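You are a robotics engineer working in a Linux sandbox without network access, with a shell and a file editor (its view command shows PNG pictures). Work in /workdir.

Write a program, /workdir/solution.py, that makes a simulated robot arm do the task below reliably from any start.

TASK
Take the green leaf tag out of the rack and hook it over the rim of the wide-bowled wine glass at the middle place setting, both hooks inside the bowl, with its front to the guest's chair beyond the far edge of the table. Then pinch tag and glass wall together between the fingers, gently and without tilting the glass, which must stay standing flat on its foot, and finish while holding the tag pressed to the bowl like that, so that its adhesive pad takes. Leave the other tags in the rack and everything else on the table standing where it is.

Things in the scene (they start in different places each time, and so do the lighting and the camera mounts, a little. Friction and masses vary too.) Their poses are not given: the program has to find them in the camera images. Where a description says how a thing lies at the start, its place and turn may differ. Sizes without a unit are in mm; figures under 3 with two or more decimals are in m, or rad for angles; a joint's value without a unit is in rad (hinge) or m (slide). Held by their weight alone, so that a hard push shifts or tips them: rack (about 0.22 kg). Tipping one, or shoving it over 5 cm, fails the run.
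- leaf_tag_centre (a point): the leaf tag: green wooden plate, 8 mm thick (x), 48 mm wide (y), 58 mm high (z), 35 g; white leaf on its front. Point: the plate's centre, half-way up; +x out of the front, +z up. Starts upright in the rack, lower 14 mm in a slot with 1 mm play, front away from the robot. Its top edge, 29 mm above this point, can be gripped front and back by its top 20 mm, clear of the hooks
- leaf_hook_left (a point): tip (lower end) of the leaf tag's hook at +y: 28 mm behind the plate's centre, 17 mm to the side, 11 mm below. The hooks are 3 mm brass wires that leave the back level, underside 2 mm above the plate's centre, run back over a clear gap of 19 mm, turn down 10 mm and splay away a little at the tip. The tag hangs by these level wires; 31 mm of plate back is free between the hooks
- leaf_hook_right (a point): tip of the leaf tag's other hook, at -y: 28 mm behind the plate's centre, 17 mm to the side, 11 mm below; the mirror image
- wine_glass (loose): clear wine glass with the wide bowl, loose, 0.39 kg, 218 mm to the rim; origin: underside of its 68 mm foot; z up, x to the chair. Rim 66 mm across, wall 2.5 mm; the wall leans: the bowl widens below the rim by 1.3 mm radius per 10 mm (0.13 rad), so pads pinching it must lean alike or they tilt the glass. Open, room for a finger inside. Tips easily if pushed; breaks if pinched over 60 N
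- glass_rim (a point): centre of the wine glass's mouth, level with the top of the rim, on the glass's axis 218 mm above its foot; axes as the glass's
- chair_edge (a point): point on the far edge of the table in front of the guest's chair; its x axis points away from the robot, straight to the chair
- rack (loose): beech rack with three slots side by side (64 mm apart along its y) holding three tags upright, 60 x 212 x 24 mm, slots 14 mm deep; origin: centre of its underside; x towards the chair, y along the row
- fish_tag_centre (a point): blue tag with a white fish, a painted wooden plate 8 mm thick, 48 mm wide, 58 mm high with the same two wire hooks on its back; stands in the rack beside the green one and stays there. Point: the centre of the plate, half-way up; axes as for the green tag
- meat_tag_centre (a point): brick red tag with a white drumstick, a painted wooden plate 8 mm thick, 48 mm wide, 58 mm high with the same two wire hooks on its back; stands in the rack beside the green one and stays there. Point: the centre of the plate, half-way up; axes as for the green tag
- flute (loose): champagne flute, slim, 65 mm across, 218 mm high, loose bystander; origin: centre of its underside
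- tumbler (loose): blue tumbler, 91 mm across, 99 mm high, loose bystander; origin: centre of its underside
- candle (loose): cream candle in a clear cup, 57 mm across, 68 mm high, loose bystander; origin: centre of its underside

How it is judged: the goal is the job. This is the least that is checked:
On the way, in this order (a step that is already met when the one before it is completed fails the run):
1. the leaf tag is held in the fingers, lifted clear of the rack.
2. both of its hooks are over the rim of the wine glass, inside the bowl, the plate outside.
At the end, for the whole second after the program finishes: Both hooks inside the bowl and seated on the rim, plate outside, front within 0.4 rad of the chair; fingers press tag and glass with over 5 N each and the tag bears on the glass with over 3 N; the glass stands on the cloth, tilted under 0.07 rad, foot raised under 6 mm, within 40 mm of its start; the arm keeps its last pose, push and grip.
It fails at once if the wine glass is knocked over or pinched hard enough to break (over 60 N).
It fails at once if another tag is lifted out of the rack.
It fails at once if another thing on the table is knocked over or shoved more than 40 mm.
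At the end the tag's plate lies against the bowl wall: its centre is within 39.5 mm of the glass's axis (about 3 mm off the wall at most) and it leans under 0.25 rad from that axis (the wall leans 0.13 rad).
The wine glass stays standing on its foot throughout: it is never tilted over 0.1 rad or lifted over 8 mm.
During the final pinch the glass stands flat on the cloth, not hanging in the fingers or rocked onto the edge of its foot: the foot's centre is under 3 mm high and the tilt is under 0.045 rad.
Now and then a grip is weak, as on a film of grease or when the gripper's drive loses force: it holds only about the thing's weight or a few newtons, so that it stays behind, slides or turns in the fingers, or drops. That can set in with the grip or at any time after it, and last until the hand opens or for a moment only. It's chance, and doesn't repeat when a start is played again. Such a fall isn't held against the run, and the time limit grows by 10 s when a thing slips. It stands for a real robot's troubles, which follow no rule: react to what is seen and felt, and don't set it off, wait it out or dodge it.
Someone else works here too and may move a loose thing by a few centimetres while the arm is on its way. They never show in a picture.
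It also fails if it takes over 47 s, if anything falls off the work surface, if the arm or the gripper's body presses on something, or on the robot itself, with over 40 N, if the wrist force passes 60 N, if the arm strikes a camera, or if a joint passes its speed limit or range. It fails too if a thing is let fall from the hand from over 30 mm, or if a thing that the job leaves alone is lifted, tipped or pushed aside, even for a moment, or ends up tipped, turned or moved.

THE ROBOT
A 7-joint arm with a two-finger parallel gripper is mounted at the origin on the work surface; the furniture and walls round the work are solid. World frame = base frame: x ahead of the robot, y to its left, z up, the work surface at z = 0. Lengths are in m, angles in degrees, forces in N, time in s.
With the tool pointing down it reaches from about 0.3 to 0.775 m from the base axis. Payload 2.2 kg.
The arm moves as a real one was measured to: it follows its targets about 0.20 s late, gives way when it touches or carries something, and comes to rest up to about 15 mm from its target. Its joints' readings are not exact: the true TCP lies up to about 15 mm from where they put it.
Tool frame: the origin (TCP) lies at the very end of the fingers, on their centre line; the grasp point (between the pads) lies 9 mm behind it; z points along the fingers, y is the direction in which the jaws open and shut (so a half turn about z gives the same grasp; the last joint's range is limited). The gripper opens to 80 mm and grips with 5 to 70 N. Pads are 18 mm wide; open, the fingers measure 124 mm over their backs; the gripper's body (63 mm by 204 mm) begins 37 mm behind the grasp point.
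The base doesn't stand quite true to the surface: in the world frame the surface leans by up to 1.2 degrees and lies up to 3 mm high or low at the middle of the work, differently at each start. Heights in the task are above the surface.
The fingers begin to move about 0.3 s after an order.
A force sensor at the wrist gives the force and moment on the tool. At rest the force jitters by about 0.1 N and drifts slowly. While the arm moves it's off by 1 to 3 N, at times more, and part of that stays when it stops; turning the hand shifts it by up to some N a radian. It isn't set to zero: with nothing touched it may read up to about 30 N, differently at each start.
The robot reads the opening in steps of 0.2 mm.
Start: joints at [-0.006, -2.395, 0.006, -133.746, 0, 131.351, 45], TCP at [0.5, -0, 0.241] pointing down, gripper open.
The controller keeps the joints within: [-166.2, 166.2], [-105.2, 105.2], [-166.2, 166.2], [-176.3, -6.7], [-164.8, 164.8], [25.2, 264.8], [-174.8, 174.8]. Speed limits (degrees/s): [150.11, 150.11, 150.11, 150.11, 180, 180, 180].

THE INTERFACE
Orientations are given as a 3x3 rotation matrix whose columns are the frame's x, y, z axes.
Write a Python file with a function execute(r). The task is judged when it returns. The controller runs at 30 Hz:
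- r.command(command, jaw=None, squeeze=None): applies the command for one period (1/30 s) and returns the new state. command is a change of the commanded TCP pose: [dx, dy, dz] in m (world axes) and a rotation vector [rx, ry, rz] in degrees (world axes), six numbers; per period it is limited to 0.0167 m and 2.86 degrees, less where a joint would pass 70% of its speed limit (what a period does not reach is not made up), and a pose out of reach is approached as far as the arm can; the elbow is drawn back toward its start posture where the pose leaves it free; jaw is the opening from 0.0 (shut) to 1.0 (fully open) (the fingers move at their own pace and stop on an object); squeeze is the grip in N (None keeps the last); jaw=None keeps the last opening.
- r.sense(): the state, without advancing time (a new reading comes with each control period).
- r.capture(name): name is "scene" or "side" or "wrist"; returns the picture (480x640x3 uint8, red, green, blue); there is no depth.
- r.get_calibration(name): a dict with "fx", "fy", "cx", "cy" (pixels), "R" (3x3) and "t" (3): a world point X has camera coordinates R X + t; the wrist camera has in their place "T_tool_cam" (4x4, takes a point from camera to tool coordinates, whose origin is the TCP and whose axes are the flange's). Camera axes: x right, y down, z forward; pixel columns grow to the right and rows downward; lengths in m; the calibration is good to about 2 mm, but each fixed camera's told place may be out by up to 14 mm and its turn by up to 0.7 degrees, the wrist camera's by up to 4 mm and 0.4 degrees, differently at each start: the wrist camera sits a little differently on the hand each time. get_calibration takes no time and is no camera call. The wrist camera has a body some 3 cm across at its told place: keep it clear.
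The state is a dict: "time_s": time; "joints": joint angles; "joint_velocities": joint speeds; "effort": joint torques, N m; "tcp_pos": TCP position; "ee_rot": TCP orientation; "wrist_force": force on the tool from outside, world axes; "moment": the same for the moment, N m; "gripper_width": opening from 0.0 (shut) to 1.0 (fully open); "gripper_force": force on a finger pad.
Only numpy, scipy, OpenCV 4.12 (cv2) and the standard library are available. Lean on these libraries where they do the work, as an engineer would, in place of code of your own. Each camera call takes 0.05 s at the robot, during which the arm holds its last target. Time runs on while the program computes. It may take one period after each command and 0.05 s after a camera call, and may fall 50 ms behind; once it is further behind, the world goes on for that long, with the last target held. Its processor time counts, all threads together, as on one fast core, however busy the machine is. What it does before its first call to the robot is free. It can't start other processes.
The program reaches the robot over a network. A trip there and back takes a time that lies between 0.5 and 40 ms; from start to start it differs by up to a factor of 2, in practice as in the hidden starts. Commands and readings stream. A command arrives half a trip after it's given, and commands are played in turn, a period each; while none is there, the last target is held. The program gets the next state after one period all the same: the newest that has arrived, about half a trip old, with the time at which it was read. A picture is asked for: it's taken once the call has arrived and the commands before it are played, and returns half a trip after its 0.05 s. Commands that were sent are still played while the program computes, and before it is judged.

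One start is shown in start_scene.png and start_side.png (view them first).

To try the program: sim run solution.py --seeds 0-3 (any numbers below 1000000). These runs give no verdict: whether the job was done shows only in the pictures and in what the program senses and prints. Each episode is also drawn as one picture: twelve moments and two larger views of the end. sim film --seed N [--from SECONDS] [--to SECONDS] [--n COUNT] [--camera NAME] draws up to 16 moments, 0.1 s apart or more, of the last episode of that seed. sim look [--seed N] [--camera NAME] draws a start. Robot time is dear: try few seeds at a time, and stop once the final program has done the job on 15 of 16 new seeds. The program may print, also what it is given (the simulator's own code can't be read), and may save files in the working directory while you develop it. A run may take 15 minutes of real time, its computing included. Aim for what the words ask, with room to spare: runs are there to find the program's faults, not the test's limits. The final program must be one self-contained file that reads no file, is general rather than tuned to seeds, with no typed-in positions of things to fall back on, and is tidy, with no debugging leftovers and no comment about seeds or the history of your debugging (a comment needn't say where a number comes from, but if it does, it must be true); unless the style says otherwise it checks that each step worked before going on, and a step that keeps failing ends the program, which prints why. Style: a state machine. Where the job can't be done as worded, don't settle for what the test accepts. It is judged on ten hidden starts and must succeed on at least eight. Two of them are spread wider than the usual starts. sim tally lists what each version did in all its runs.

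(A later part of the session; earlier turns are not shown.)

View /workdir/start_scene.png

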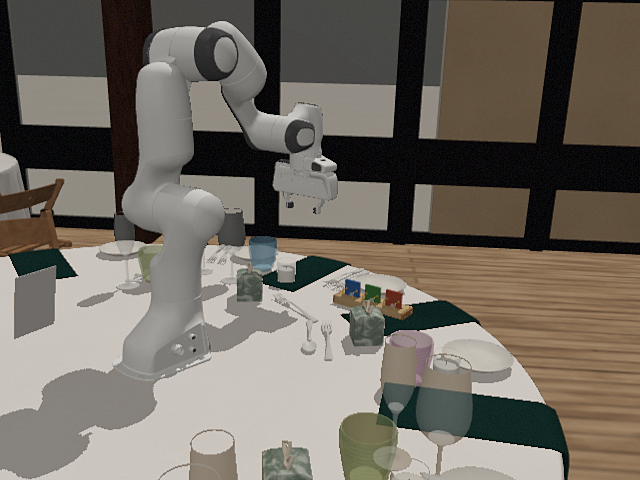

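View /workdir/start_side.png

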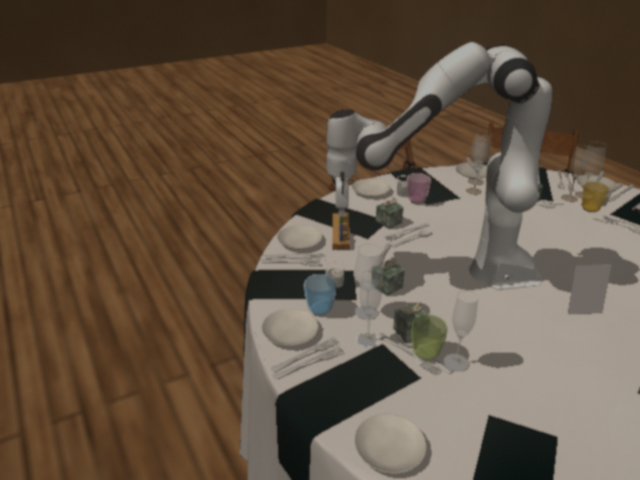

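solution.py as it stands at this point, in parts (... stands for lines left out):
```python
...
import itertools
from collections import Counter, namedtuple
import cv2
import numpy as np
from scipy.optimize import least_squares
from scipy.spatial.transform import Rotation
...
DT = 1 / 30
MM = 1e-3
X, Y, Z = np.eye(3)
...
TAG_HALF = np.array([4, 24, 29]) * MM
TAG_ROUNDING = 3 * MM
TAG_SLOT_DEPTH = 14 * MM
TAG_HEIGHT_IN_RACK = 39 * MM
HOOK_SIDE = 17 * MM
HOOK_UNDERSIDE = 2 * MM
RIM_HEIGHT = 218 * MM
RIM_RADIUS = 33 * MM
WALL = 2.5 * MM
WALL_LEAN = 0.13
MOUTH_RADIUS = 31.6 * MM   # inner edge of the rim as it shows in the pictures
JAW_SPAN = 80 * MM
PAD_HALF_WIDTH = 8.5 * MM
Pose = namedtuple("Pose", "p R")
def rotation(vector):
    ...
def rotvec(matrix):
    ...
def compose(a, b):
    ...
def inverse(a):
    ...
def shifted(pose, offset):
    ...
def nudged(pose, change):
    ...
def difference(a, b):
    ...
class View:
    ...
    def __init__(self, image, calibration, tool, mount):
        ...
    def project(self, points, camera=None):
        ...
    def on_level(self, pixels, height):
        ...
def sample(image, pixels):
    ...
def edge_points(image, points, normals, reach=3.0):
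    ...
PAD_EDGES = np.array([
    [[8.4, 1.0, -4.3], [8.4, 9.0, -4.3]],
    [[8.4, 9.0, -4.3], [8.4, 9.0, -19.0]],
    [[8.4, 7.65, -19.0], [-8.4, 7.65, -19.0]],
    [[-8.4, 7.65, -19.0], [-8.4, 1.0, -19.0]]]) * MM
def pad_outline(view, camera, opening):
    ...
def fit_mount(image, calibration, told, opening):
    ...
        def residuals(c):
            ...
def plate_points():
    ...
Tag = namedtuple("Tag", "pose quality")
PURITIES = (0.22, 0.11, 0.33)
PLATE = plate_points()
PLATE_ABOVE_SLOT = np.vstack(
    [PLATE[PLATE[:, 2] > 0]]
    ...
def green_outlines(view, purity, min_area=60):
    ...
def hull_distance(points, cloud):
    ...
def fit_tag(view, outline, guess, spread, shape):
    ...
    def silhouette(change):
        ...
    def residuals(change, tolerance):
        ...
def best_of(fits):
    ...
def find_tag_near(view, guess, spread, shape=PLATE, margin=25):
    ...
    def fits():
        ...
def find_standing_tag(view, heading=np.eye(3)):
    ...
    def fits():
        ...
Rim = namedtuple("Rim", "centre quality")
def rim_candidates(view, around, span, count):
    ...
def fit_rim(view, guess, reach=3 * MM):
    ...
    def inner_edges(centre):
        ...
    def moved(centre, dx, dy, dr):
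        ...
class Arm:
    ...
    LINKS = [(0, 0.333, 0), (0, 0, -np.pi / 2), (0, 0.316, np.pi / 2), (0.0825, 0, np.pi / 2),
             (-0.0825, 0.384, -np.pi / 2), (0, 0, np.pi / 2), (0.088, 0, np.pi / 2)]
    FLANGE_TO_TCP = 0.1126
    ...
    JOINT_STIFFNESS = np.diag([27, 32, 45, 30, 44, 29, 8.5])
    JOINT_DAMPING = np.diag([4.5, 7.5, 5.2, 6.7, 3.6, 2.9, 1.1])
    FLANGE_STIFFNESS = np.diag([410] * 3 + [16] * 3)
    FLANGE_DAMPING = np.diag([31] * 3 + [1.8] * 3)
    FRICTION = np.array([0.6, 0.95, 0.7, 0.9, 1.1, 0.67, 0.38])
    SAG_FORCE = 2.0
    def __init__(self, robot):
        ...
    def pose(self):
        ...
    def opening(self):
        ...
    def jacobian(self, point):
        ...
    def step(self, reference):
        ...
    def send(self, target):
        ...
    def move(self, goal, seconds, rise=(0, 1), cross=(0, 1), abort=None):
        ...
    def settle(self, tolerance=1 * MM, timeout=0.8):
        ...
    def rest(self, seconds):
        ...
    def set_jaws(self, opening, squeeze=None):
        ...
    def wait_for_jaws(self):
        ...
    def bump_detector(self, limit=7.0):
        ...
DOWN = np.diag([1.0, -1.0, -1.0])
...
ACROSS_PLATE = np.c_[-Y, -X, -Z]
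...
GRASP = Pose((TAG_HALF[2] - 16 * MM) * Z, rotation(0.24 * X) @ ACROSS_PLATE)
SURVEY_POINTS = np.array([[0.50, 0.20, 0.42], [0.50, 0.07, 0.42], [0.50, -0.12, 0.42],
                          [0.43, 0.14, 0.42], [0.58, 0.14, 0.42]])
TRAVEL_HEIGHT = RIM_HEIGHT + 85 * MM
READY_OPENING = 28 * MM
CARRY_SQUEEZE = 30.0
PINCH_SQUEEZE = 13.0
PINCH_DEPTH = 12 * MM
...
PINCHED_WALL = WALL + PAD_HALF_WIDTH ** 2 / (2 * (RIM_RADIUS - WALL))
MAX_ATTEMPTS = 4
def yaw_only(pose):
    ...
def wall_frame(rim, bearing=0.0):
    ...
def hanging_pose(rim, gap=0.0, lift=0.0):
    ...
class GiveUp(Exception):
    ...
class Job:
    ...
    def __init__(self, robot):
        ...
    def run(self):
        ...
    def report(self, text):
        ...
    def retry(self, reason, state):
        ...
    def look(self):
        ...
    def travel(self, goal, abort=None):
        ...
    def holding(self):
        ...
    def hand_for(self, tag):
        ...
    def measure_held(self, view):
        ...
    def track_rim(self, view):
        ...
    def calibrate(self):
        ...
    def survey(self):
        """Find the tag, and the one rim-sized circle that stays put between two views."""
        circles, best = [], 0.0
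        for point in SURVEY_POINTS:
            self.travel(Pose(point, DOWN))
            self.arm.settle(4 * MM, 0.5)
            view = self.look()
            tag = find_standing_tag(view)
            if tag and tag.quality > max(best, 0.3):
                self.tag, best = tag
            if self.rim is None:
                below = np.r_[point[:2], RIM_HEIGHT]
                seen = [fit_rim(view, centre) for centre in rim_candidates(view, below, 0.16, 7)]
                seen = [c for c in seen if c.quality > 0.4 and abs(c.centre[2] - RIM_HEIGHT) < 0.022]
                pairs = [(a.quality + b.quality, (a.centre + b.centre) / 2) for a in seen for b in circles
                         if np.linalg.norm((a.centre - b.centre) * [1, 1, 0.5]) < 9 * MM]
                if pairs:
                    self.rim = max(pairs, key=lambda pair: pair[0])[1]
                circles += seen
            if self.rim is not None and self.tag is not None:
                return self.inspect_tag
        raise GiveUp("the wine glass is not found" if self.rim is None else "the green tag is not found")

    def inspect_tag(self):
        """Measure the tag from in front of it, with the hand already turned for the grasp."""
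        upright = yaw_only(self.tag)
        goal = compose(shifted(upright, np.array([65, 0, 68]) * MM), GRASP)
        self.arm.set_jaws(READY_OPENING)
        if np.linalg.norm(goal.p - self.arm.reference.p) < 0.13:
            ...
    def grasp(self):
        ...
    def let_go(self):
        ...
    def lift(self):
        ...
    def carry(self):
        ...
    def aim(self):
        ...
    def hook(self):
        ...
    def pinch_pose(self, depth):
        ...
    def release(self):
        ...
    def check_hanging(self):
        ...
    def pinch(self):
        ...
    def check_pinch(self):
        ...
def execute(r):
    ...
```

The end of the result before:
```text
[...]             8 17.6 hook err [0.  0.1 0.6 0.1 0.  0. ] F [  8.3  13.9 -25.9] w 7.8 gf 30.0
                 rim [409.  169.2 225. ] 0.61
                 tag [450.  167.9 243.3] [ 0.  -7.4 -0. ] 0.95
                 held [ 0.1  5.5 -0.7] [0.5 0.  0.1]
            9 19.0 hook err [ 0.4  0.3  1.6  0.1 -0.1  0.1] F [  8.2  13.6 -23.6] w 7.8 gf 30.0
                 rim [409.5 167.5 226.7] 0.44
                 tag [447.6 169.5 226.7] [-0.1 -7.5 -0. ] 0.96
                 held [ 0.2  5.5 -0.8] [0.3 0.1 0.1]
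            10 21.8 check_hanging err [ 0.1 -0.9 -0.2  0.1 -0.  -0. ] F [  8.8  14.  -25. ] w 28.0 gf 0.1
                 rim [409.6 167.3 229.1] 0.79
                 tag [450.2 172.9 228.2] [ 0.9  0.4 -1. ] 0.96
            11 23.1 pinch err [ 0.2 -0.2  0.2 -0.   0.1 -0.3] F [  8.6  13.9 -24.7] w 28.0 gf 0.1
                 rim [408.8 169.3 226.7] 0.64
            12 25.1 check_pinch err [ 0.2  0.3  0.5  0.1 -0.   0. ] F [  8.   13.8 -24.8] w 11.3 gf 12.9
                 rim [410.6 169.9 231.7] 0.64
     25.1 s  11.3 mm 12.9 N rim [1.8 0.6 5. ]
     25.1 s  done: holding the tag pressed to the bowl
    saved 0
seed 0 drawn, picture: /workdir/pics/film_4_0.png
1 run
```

```bash
cd /workdir; cat > dev/show.py <<'E'
import sys,pickle;sys.path.insert(0,'.')
from solution import *
def load(n):
    L=pickle.load(open(f'data/run{n}.pkl','rb'));return L,[View(d['image'],d['cal'],Pose(*d['tool']),Pose(*d['mount'])) for d in L['views']]
if __name__=='__main__':
  o=[]
  for a in sys.argv[1:]:
    n,ii=a.split(':');L,V=load(n)
    for i in map(int,ii.split(',')):
      v=V[i];d=L['views'][i];I=cv2.resize(((v.image[120:,160:560,::-1]/255)**.8*255).astype('u1'),None,fx=1.6,fy=1.6,interpolation=cv2.INTER_CUBIC)
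      P=lambda uv:np.rint((uv-[160,120]+.5)*1.6-.5).astype('i4')
      if d['rim'] is not None and d['state'] not in('survey','inspect_tag','grasp','lift'):
        r=fit_rim(v,d['rim']);a=np.linspace(0,6.28,36)
        for p in P(v.project(r.centre+MOUTH_RADIUS*np.c_[np.cos(a),np.sin(a),0*a])):cv2.circle(I,tuple(p.tolist()),1,(0,0,255),-1)
      cv2.putText(I,f"{n}:{i} {d['state']} {d['t']:.1f}",(5,20),0,.6,(255,0,255),2);o.append(I)
  while len(o)%3:o.append(o[0]*0)
  cv2.imwrite('a.png',np.vstack([np.hstack(o[i:i+3]) for i in range(0,len(o),3)]))
E
python3 dev/show.py 0:2,3,4,6,8,9,10,11,12
```

View /workdir/a.png

View /workdir/pics/film_4_0.png

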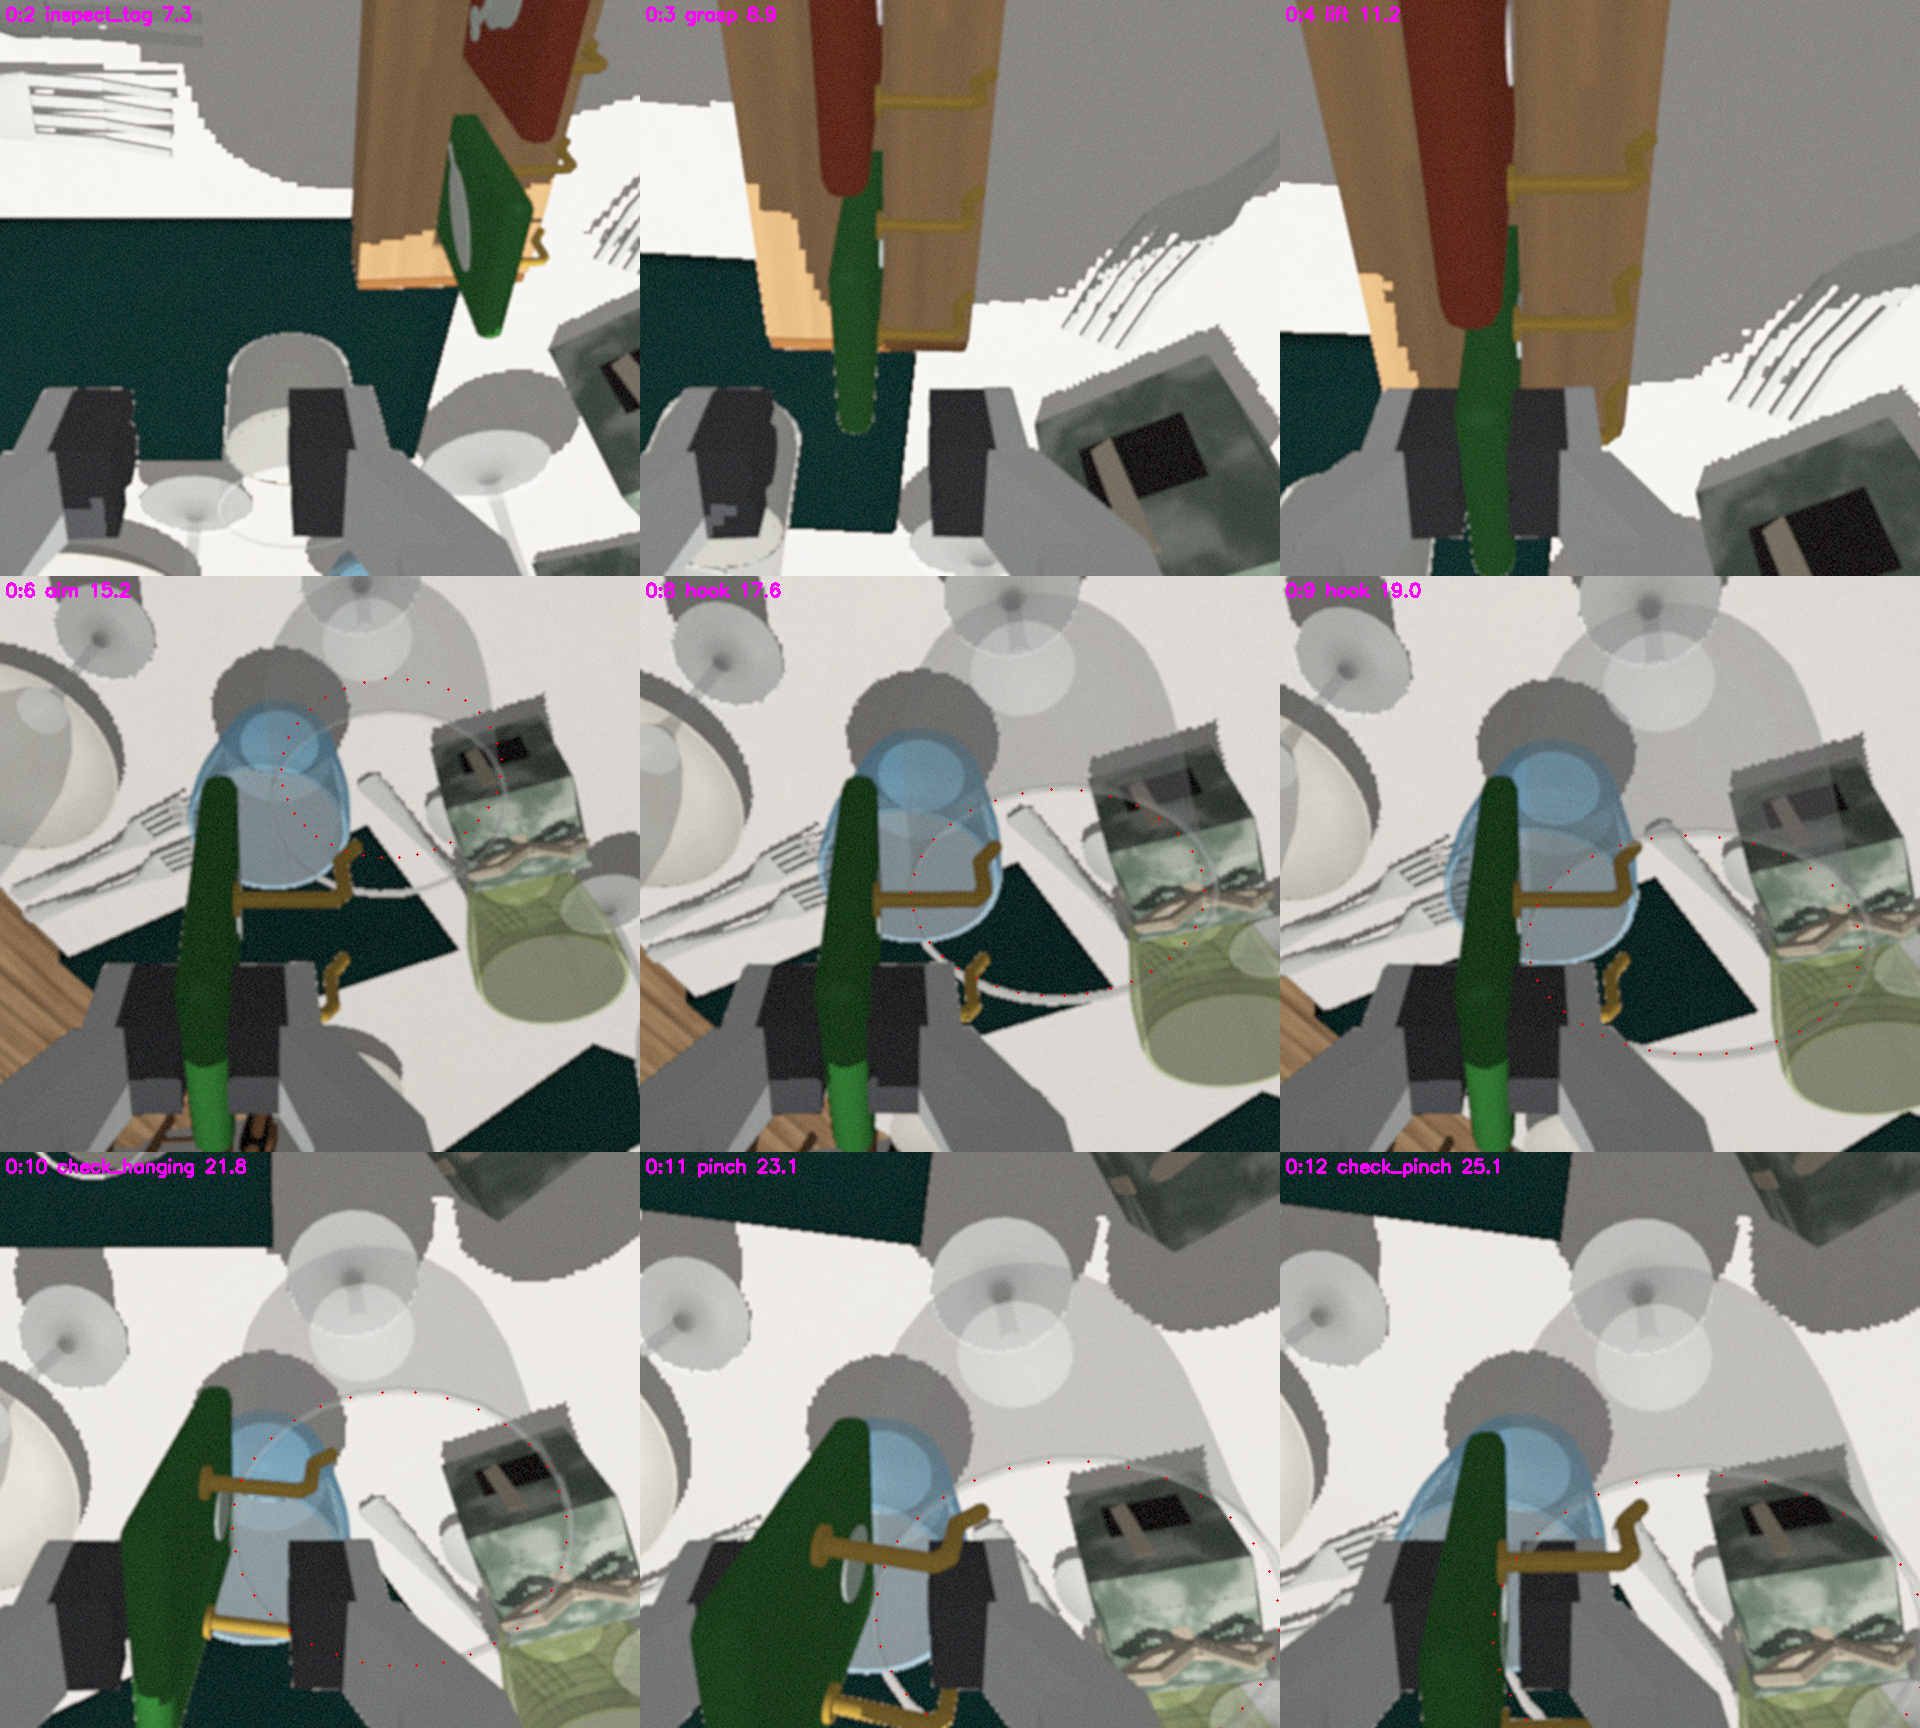

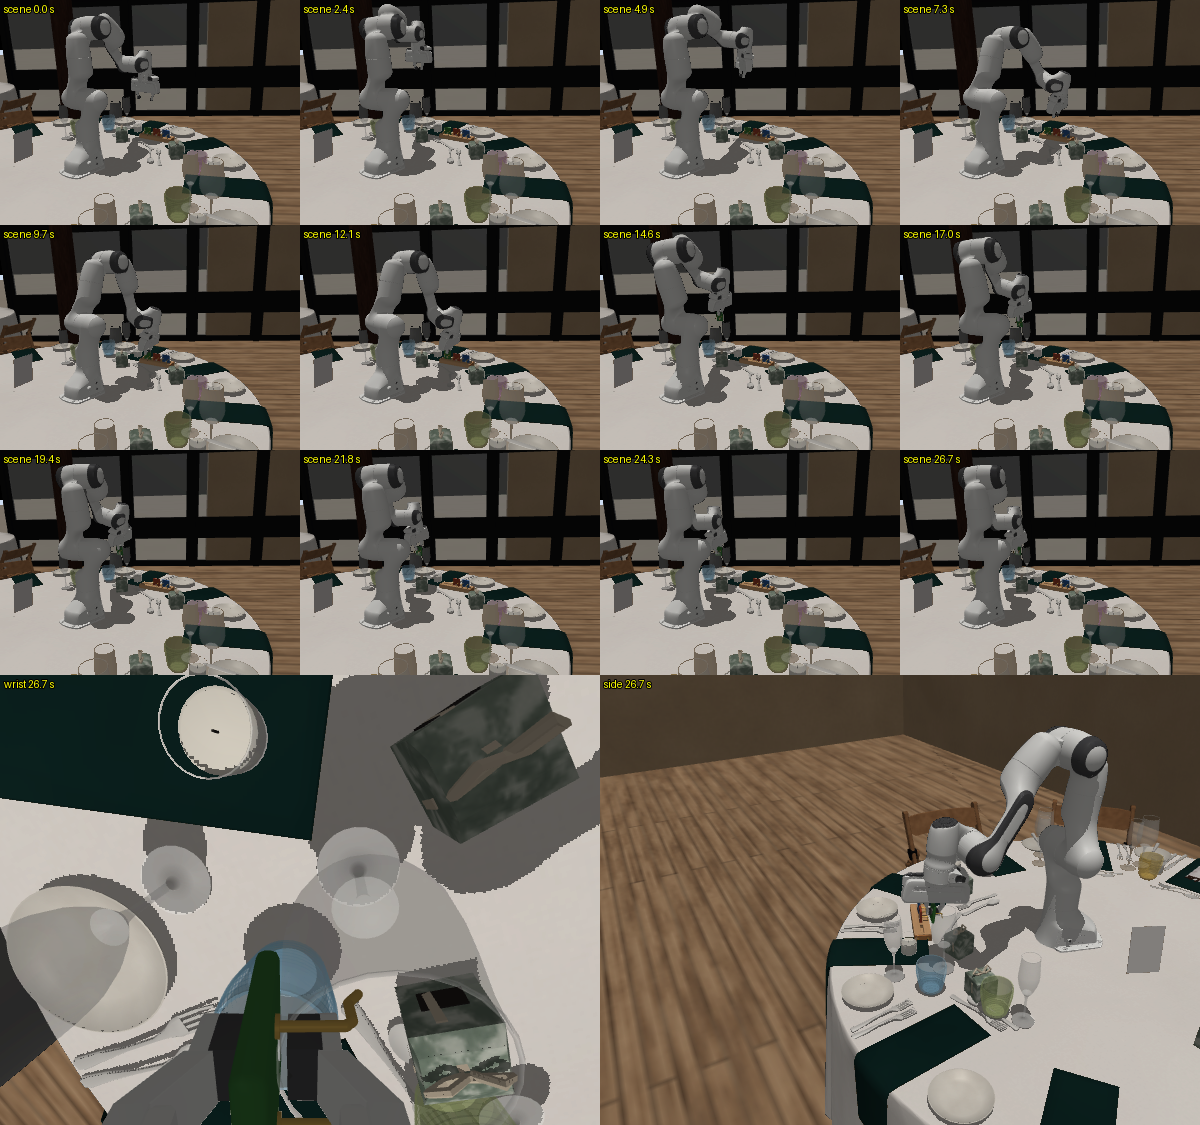

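```bash
cd /workdir; cat > dev/unw.py <<'E'
import sys;sys.path.insert(0,'dev')
from show import *
o=[]
L,V=load(sys.argv[1])
for i in map(int,sys.argv[2].split(',')):
    v=V[i];c=np.array(eval(sys.argv[3]))*1e-3 if len(sys.argv)>3 else fit_rim(v,L['views'][min(i+1,len(V)-1)]['rim']).centre
    a=np.linspace(0,2*np.pi,1440);rr=np.linspace(.026,.038,180)
    P=c+rr[:,None,None]*np.c_[np.cos(a),np.sin(a),0*a];I=sample(v.image[:,:,::-1].copy(),v.project(P)).astype('f4')
    I=np.clip(128+(np.sqrt(I+10)-cv2.blur(np.sqrt(I+10),(1,121)))*110,0,255).astype('u1')
    for r in(30.5,33):I[int((r-26)*15),::6]=(0,0,255)
    o.append(I);o.append(I[:4]*0)
cv2.imwrite('a.png',np.vstack(o))
E
python3 dev/unw.py 0 6,7,8,9,10,11,12 "(409.5,168,229)"; python3 - <<'E'
import pickle,numpy as np
np.set_printoptions(precision=1,suppress=True,linewidth=200)
L=pickle.load(open('data/run0.pkl','rb'))
for s,r,c in L['steps'][::3]:
  if 9<s['time_s']<11.4 or 17.8<s['time_s']<20.6 or s['time_s']>22.8: print('%.2f'%s['time_s'],(s['tcp_pos']-r[0])*1e3,(c[0]-r[0])*1e3,s['wrist_force'],'%.1f %.1f'%(s['gripper_width']*80,s['gripper_force']),s['joint_velocities'][[0,2]])
E
```

View /workdir/a.png

```text
9.03 [1.1 1.3 1.1] [ 4.3 -0.6 -0.2] [  8.1  13.5 -24.6] 28.0 0.0 [-0.   0.8]
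9.12 [0.8 1.2 3.8] [ 7.8 -0.  -1.4] [  8.2  13.8 -24.6] 28.0 0.0 [-0.5 -0.1]
9.22 [ 0.3 -0.1  7.8] [ 8.2  1.6 -2.5] [  8.   13.3 -24.9] 28.0 0.0 [-1. -0.]
9.32 [-0.5 -1.2 11.1] [ 8.5  3.1 -2.9] [  8.6  13.7 -24.4] 28.0 0.0 [-0.   0.4]
9.43 [-1.  -1.  12.6] [ 8.5  2.8 -3. ] [  8.2  13.7 -24. ] 28.0 0.0 [-0.   2.3]
9.53 [-1.3  0.  12.3] [ 8.   0.3 -2.8] [  8.5  13.9 -25.1] 28.0 0.0 [0.  2.4]
9.62 [-1.3  0.8 10.3] [ 7.6 -1.1 -2.1] [  9.4  13.9 -24.4] 28.0 0.0 [-2.5  3.6]
9.72 [-1.3  0.4  7. ] [ 7.3 -1.7 -0.8] [  8.2  13.7 -25.7] 28.0 0.0 [-4.5  3.3]
9.82 [-1. -1.  3.] [5.4 0.8 1.3] [  9.   13.7 -25.1] 28.0 0.0 [-2.5  0.4]
9.93 [-0.9 -2.4  0.9] [6.2 2.7 1.3] [  8.5  13.5 -25.1] 28.0 0.0 [-1.  0.]
10.03 [-0.3 -2.1  0.5] [4.1 2.8 2.7] [  8.1  13.8 -25.6] 28.0 0.0 [-0.   1.6]
10.12 [ 0.  -0.2  0.7] [3.1 0.3 1.1] [  8.6  14.4 -25.2] 28.0 0.0 [0.  2.2]
10.22 [0.5 1.3 0.9] [ 2.7 -3.2 -0. ] [  8.1  14.1 -24.8] 28.0 0.0 [-0.   1.2]
10.32 [0.8 1.3 1. ] [ 1.5 -4.3  0.1] [  8.6  13.8 -24.8] 28.0 0.0 [-0.8  0. ]
10.43 [ 0.7 -0.2  1. ] [ 1.2 -4.2  0.1] [  8.7  13.8 -24.8] 28.0 0.0 [-2.4 -0. ]
10.53 [ 0.5 -2.1  1. ] [ 1.2 -4.2  0.1] [  8.3  13.7 -24.9] 28.0 0.0 [-2.1 -0. ]
10.62 [ 0.4 -3.5  1. ] [ 1.2 -4.2  0.1] [  8.5  13.6 -24.7] 28.0 0.0 [-1.5  0.4]
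10.72 [ 0.4 -3.9  1. ] [ 1.2 -4.2  0.1] [  8.4  13.5 -24.9] 26.3 0.0 [-1.2  1. ]
10.82 [ 0.5 -3.8  1. ] [ 1.2 -4.2  0.1] [  8.4  13.5 -24.8] 18.1 0.0 [-1.1  1.2]
10.93 [ 0.5 -3.5  1.1] [ 1.2 -4.2  0.1] [  8.3  13.7 -24.9] 8.2 0.1 [-1.2  1.2]
11.03 [ 0.5 -3.5  1.1] [ 1.2 -4.2  0.1] [  8.4  13.9 -25. ] 7.8 30.0 [-1.3  1.1]
11.12 [ 0.5 -3.5  1.1] [ 1.2 -4.2  0.1] [  8.5  13.8 -25.2] 7.8 30.0 [-1.3  1.1]
11.36 [ 0.5 -3.2 -0.1] [-3.1  4.3  8.3] [  8.2  13.8 -25.3] 7.8 30.0 [-0.6  0.6]
17.88 [1.  0.1 4.6] [ 1.6  3.5 -1.1] [  8.4  14.  -25.4] 7.8 30.0 [ 4.3 -5.1]
17.98 [ 1.4 -0.7  5.9] [ 1.4  4.  -1.6] [  8.   13.8 -24.9] 7.8 30.0 [ 4.5 -3.7]
18.08 [ 1.1 -0.3  6.2] [ 1.4  3.8 -1.9] [  8.8  14.  -25.1] 7.8 30.0 [ 4.2 -1.9]
18.18 [0.5 0.5 5.5] [ 1.8  2.8 -1.8] [  8.1  13.2 -25.8] 7.8 30.0 [ 3.8 -1.6]
18.28 [-0.3  1.   4.1] [ 2.4  1.1 -1.4] [  8.9  13.6 -25.5] 7.8 30.0 [ 3.3 -2.5]
18.38 [-0.5  0.5  2.2] [5.2 0.9 0.4] [  8.9  14.  -24.7] 7.8 30.0 [ 2.1 -3.2]
18.48 [ 0.5 -0.7  1.3] [0.8 1.1 6. ] [  8.4  13.6 -23.1] 7.8 30.0 [ 1.4 -3. ]
18.58 [ 1.  -1.5  1.5] [0.5 3.4 2.9] [  8.3  13.8 -23.2] 7.8 30.0 [ 0.4 -0.8]
18.68 [ 0.8 -1.   1.5] [1.5 4.1 0.7] [  7.9  14.  -23.3] 7.8 30.0 [1.5 0.1]
18.78 [0.3 0.4 1.5] [ 2.2  2.5 -0. ] [  8.   13.7 -22.9] 7.8 30.0 [ 1.8 -0.1]
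18.88 [0.1 1.  1.5] [ 2.9  0.3 -0.4] [  8.3  13.6 -23. ] 7.8 30.0 [ 1.1 -1.3]
19.06 [ 0.6 -0.2  1.3] [ 0.8 -0.7  1.7] [  8.3  13.6 -23.3] 7.8 30.0 [ 0.1 -1.4]
19.16 [ 0.6 -0.1  0.6] [-1.8 -0.2  5.3] [  8.1  14.  -23.4] 7.8 30.0 [ 1.7 -2.5]
19.26 [ 0.6  0.  -0.1] [-2.   0.3  4.1] [  8.   14.3 -23.9] 7.8 30.0 [ 3.1 -4.1]
19.36 [ 0.7 -0.4  0. ] [-0.8  1.3  1.3] [  7.8  13.8 -24.5] 7.8 30.0 [ 1.6 -2.1]
19.46 [ 0.6 -0.1  0. ] [-1.6  0.6  2.4] [  7.9  14.  -23.8] 7.8 30.0 [0.8 0. ]
19.56 [0.4 0.3 0. ] [-2.2  0.4  3.2] [  8.5  13.8 -23.4] 7.8 30.0 [ 0.5 -0. ]
19.66 [ 0.3  0.4 -0. ] [-2.5  0.9  3.6] [  8.1  14.3 -23.5] 7.8 30.0 [ 0.5 -0.6]
19.76 [ 0.4  0.1 -0. ] [-2.5  0.9  3.6] [  8.3  14.1 -23.6] 7.8 30.0 [ 2.1 -2.7]
19.86 [ 0.5 -0.1 -0. ] [-2.5  0.9  3.6] [  8.4  14.  -23.5] 7.8 30.0 [ 1.8 -2. ]
19.96 [ 0.5 -0.2 -0. ] [-2.5  0.9  3.6] [  8.4  14.2 -23.3] 7.8 30.0 [ 1.4 -1.4]
20.06 [ 0.4 -0.2 -0. ] [-2.5  0.9  3.6] [  8.8  13.9 -24.7] 11.7 0.0 [ 0.9 -1.3]
20.16 [ 0.4 -0.4 -0.1] [-2.5  0.9  3.6] [  8.8  13.9 -24.8] 21.0 0.0 [ 0.8 -1.2]
20.26 [ 0.5 -0.6 -0.1] [-2.5  0.9  3.6] [  8.8  14.  -24.8] 26.9 0.1 [ 0.8 -1. ]
20.36 [ 0.5 -0.6 -0.1] [-2.5  0.9  3.6] [  8.5  14.1 -24.9] 28.0 0.0 [ 0.9 -0.9]
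20.46 [ 0.5 -0.6 -0.1] [-1.1 -0.3  3.5] [  8.7  13.9 -24.9] 28.0 0.0 [ 0.9 -0.9]
20.56 [ 0.7 -1.  -0.1] [1.6 1.  4. ] [  8.7  13.9 -25. ] 28.0 0.0 [-0.  -0.1]
22.83 [ 0.3 -0.5  0.8] [-3.4  1.   4.3] [  9.1  14.4 -24.7] 28.0 0.1 [ 0.7 -0.2]
22.93 [ 0.2 -0.2 -0. ] [-3.8  0.4  4.7] [  8.7  14.3 -24.5] 28.0 0.2 [ 0.1 -0. ]
23.12 [ 0.3 -0.4  0.3] [-1.1  2.3  1.6] [  8.6  13.9 -24.7] 28.0 0.1 [ 1.  -1.2]
23.22 [ 0.8 -1.8  1.9] [ 0.2  4.8 -1.9] [  8.5  13.9 -24.7] 28.0 0.1 [ 0.5 -0.2]
23.32 [ 0.8 -1.5  2.2] [0.  2.5 0.2] [  8.9  13.8 -24.4] 28.0 0.2 [1.6 0. ]
23.42 [ 0.4 -0.1  1.3] [1.1 1.3 0.2] [  8.8  14.1 -24.6] 28.0 0.2 [1.3 0.1]
23.52 [0.2 0.3 1. ] [1.8 0.6 0.5] [  8.6  14.2 -24.5] 28.0 0.2 [-0.  -0.2]
23.62 [0.3 0.  1. ] [ 2.2  1.2 -0.2] [  8.6  13.9 -24.7] 28.0 0.1 [ 0.  -0.4]
23.72 [ 0.4 -0.2  1. ] [ 2.2  1.8 -0.7] [  8.4  13.9 -24.4] 28.0 0.1 [ 0.  -0.1]
23.82 [ 0.3 -0.2  0.9] [ 2.   2.1 -0.8] [  8.7  13.6 -24.6] 28.0 0.1 [0. 0.]
23.92 [ 0.3 -0.3  0.6] [ 1.6  1.9 -0.3] [  8.7  13.6 -24.7] 28.0 0.1 [-0. -0.]
24.02 [ 0.2 -0.3  0.5] [1.1 1.8 0.2] [  8.5  14.  -24.8] 28.0 0.1 [0. 0.]
24.12 [ 0.2 -0.3  0.5] [1.1 1.8 0.2] [  8.7  13.9 -24.6] 28.0 0.2 [ 0. -0.]
24.22 [ 0.2 -0.2  0.5] [1.1 1.8 0.2] [  8.9  13.8 -24.4] 28.0 0.2 [0.1 0. ]
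24.32 [ 0.2 -0.1  0.5] [1.1 1.8 0.2] [  8.8  13.7 -24.7] 28.0 0.2 [ 0.2 -0.1]
24.42 [ 0.2 -0.1  0.5] [1.1 1.8 0.2] [  8.9  13.6 -24.5] 27.8 0.2 [ 0.3 -0.3]
24.52 [ 0.5 -0.1  0.7] [1.1 1.8 0.2] [  8.9  13.7 -24. ] 21.2 0.3 [ 0.4 -0.3]
24.62 [ 0.3 -0.   0.5] [1.1 1.8 0.2] [  8.4  13.4 -23.5] 11.9 13.2 [ 0.5 -0.3]
24.72 [0.2 0.1 0.5] [1.1 1.8 0.2] [  7.8  13.7 -24.9] 11.3 12.9 [ 0.5 -0.2]
24.82 [0.1 0.3 0.5] [1.1 1.8 0.2] [  7.8  13.9 -24.8] 11.3 12.9 [ 0.5 -0.3]
24.92 [0.1 0.3 0.5] [1.1 1.8 0.2] [  7.9  13.9 -24.7] 11.3 12.9 [ 0.3 -0.4]
25.02 [0.2 0.3 0.5] [1.1 1.8 0.2] [  8.   14.  -24.7] 11.3 12.9 [ 0.2 -0.3]
```

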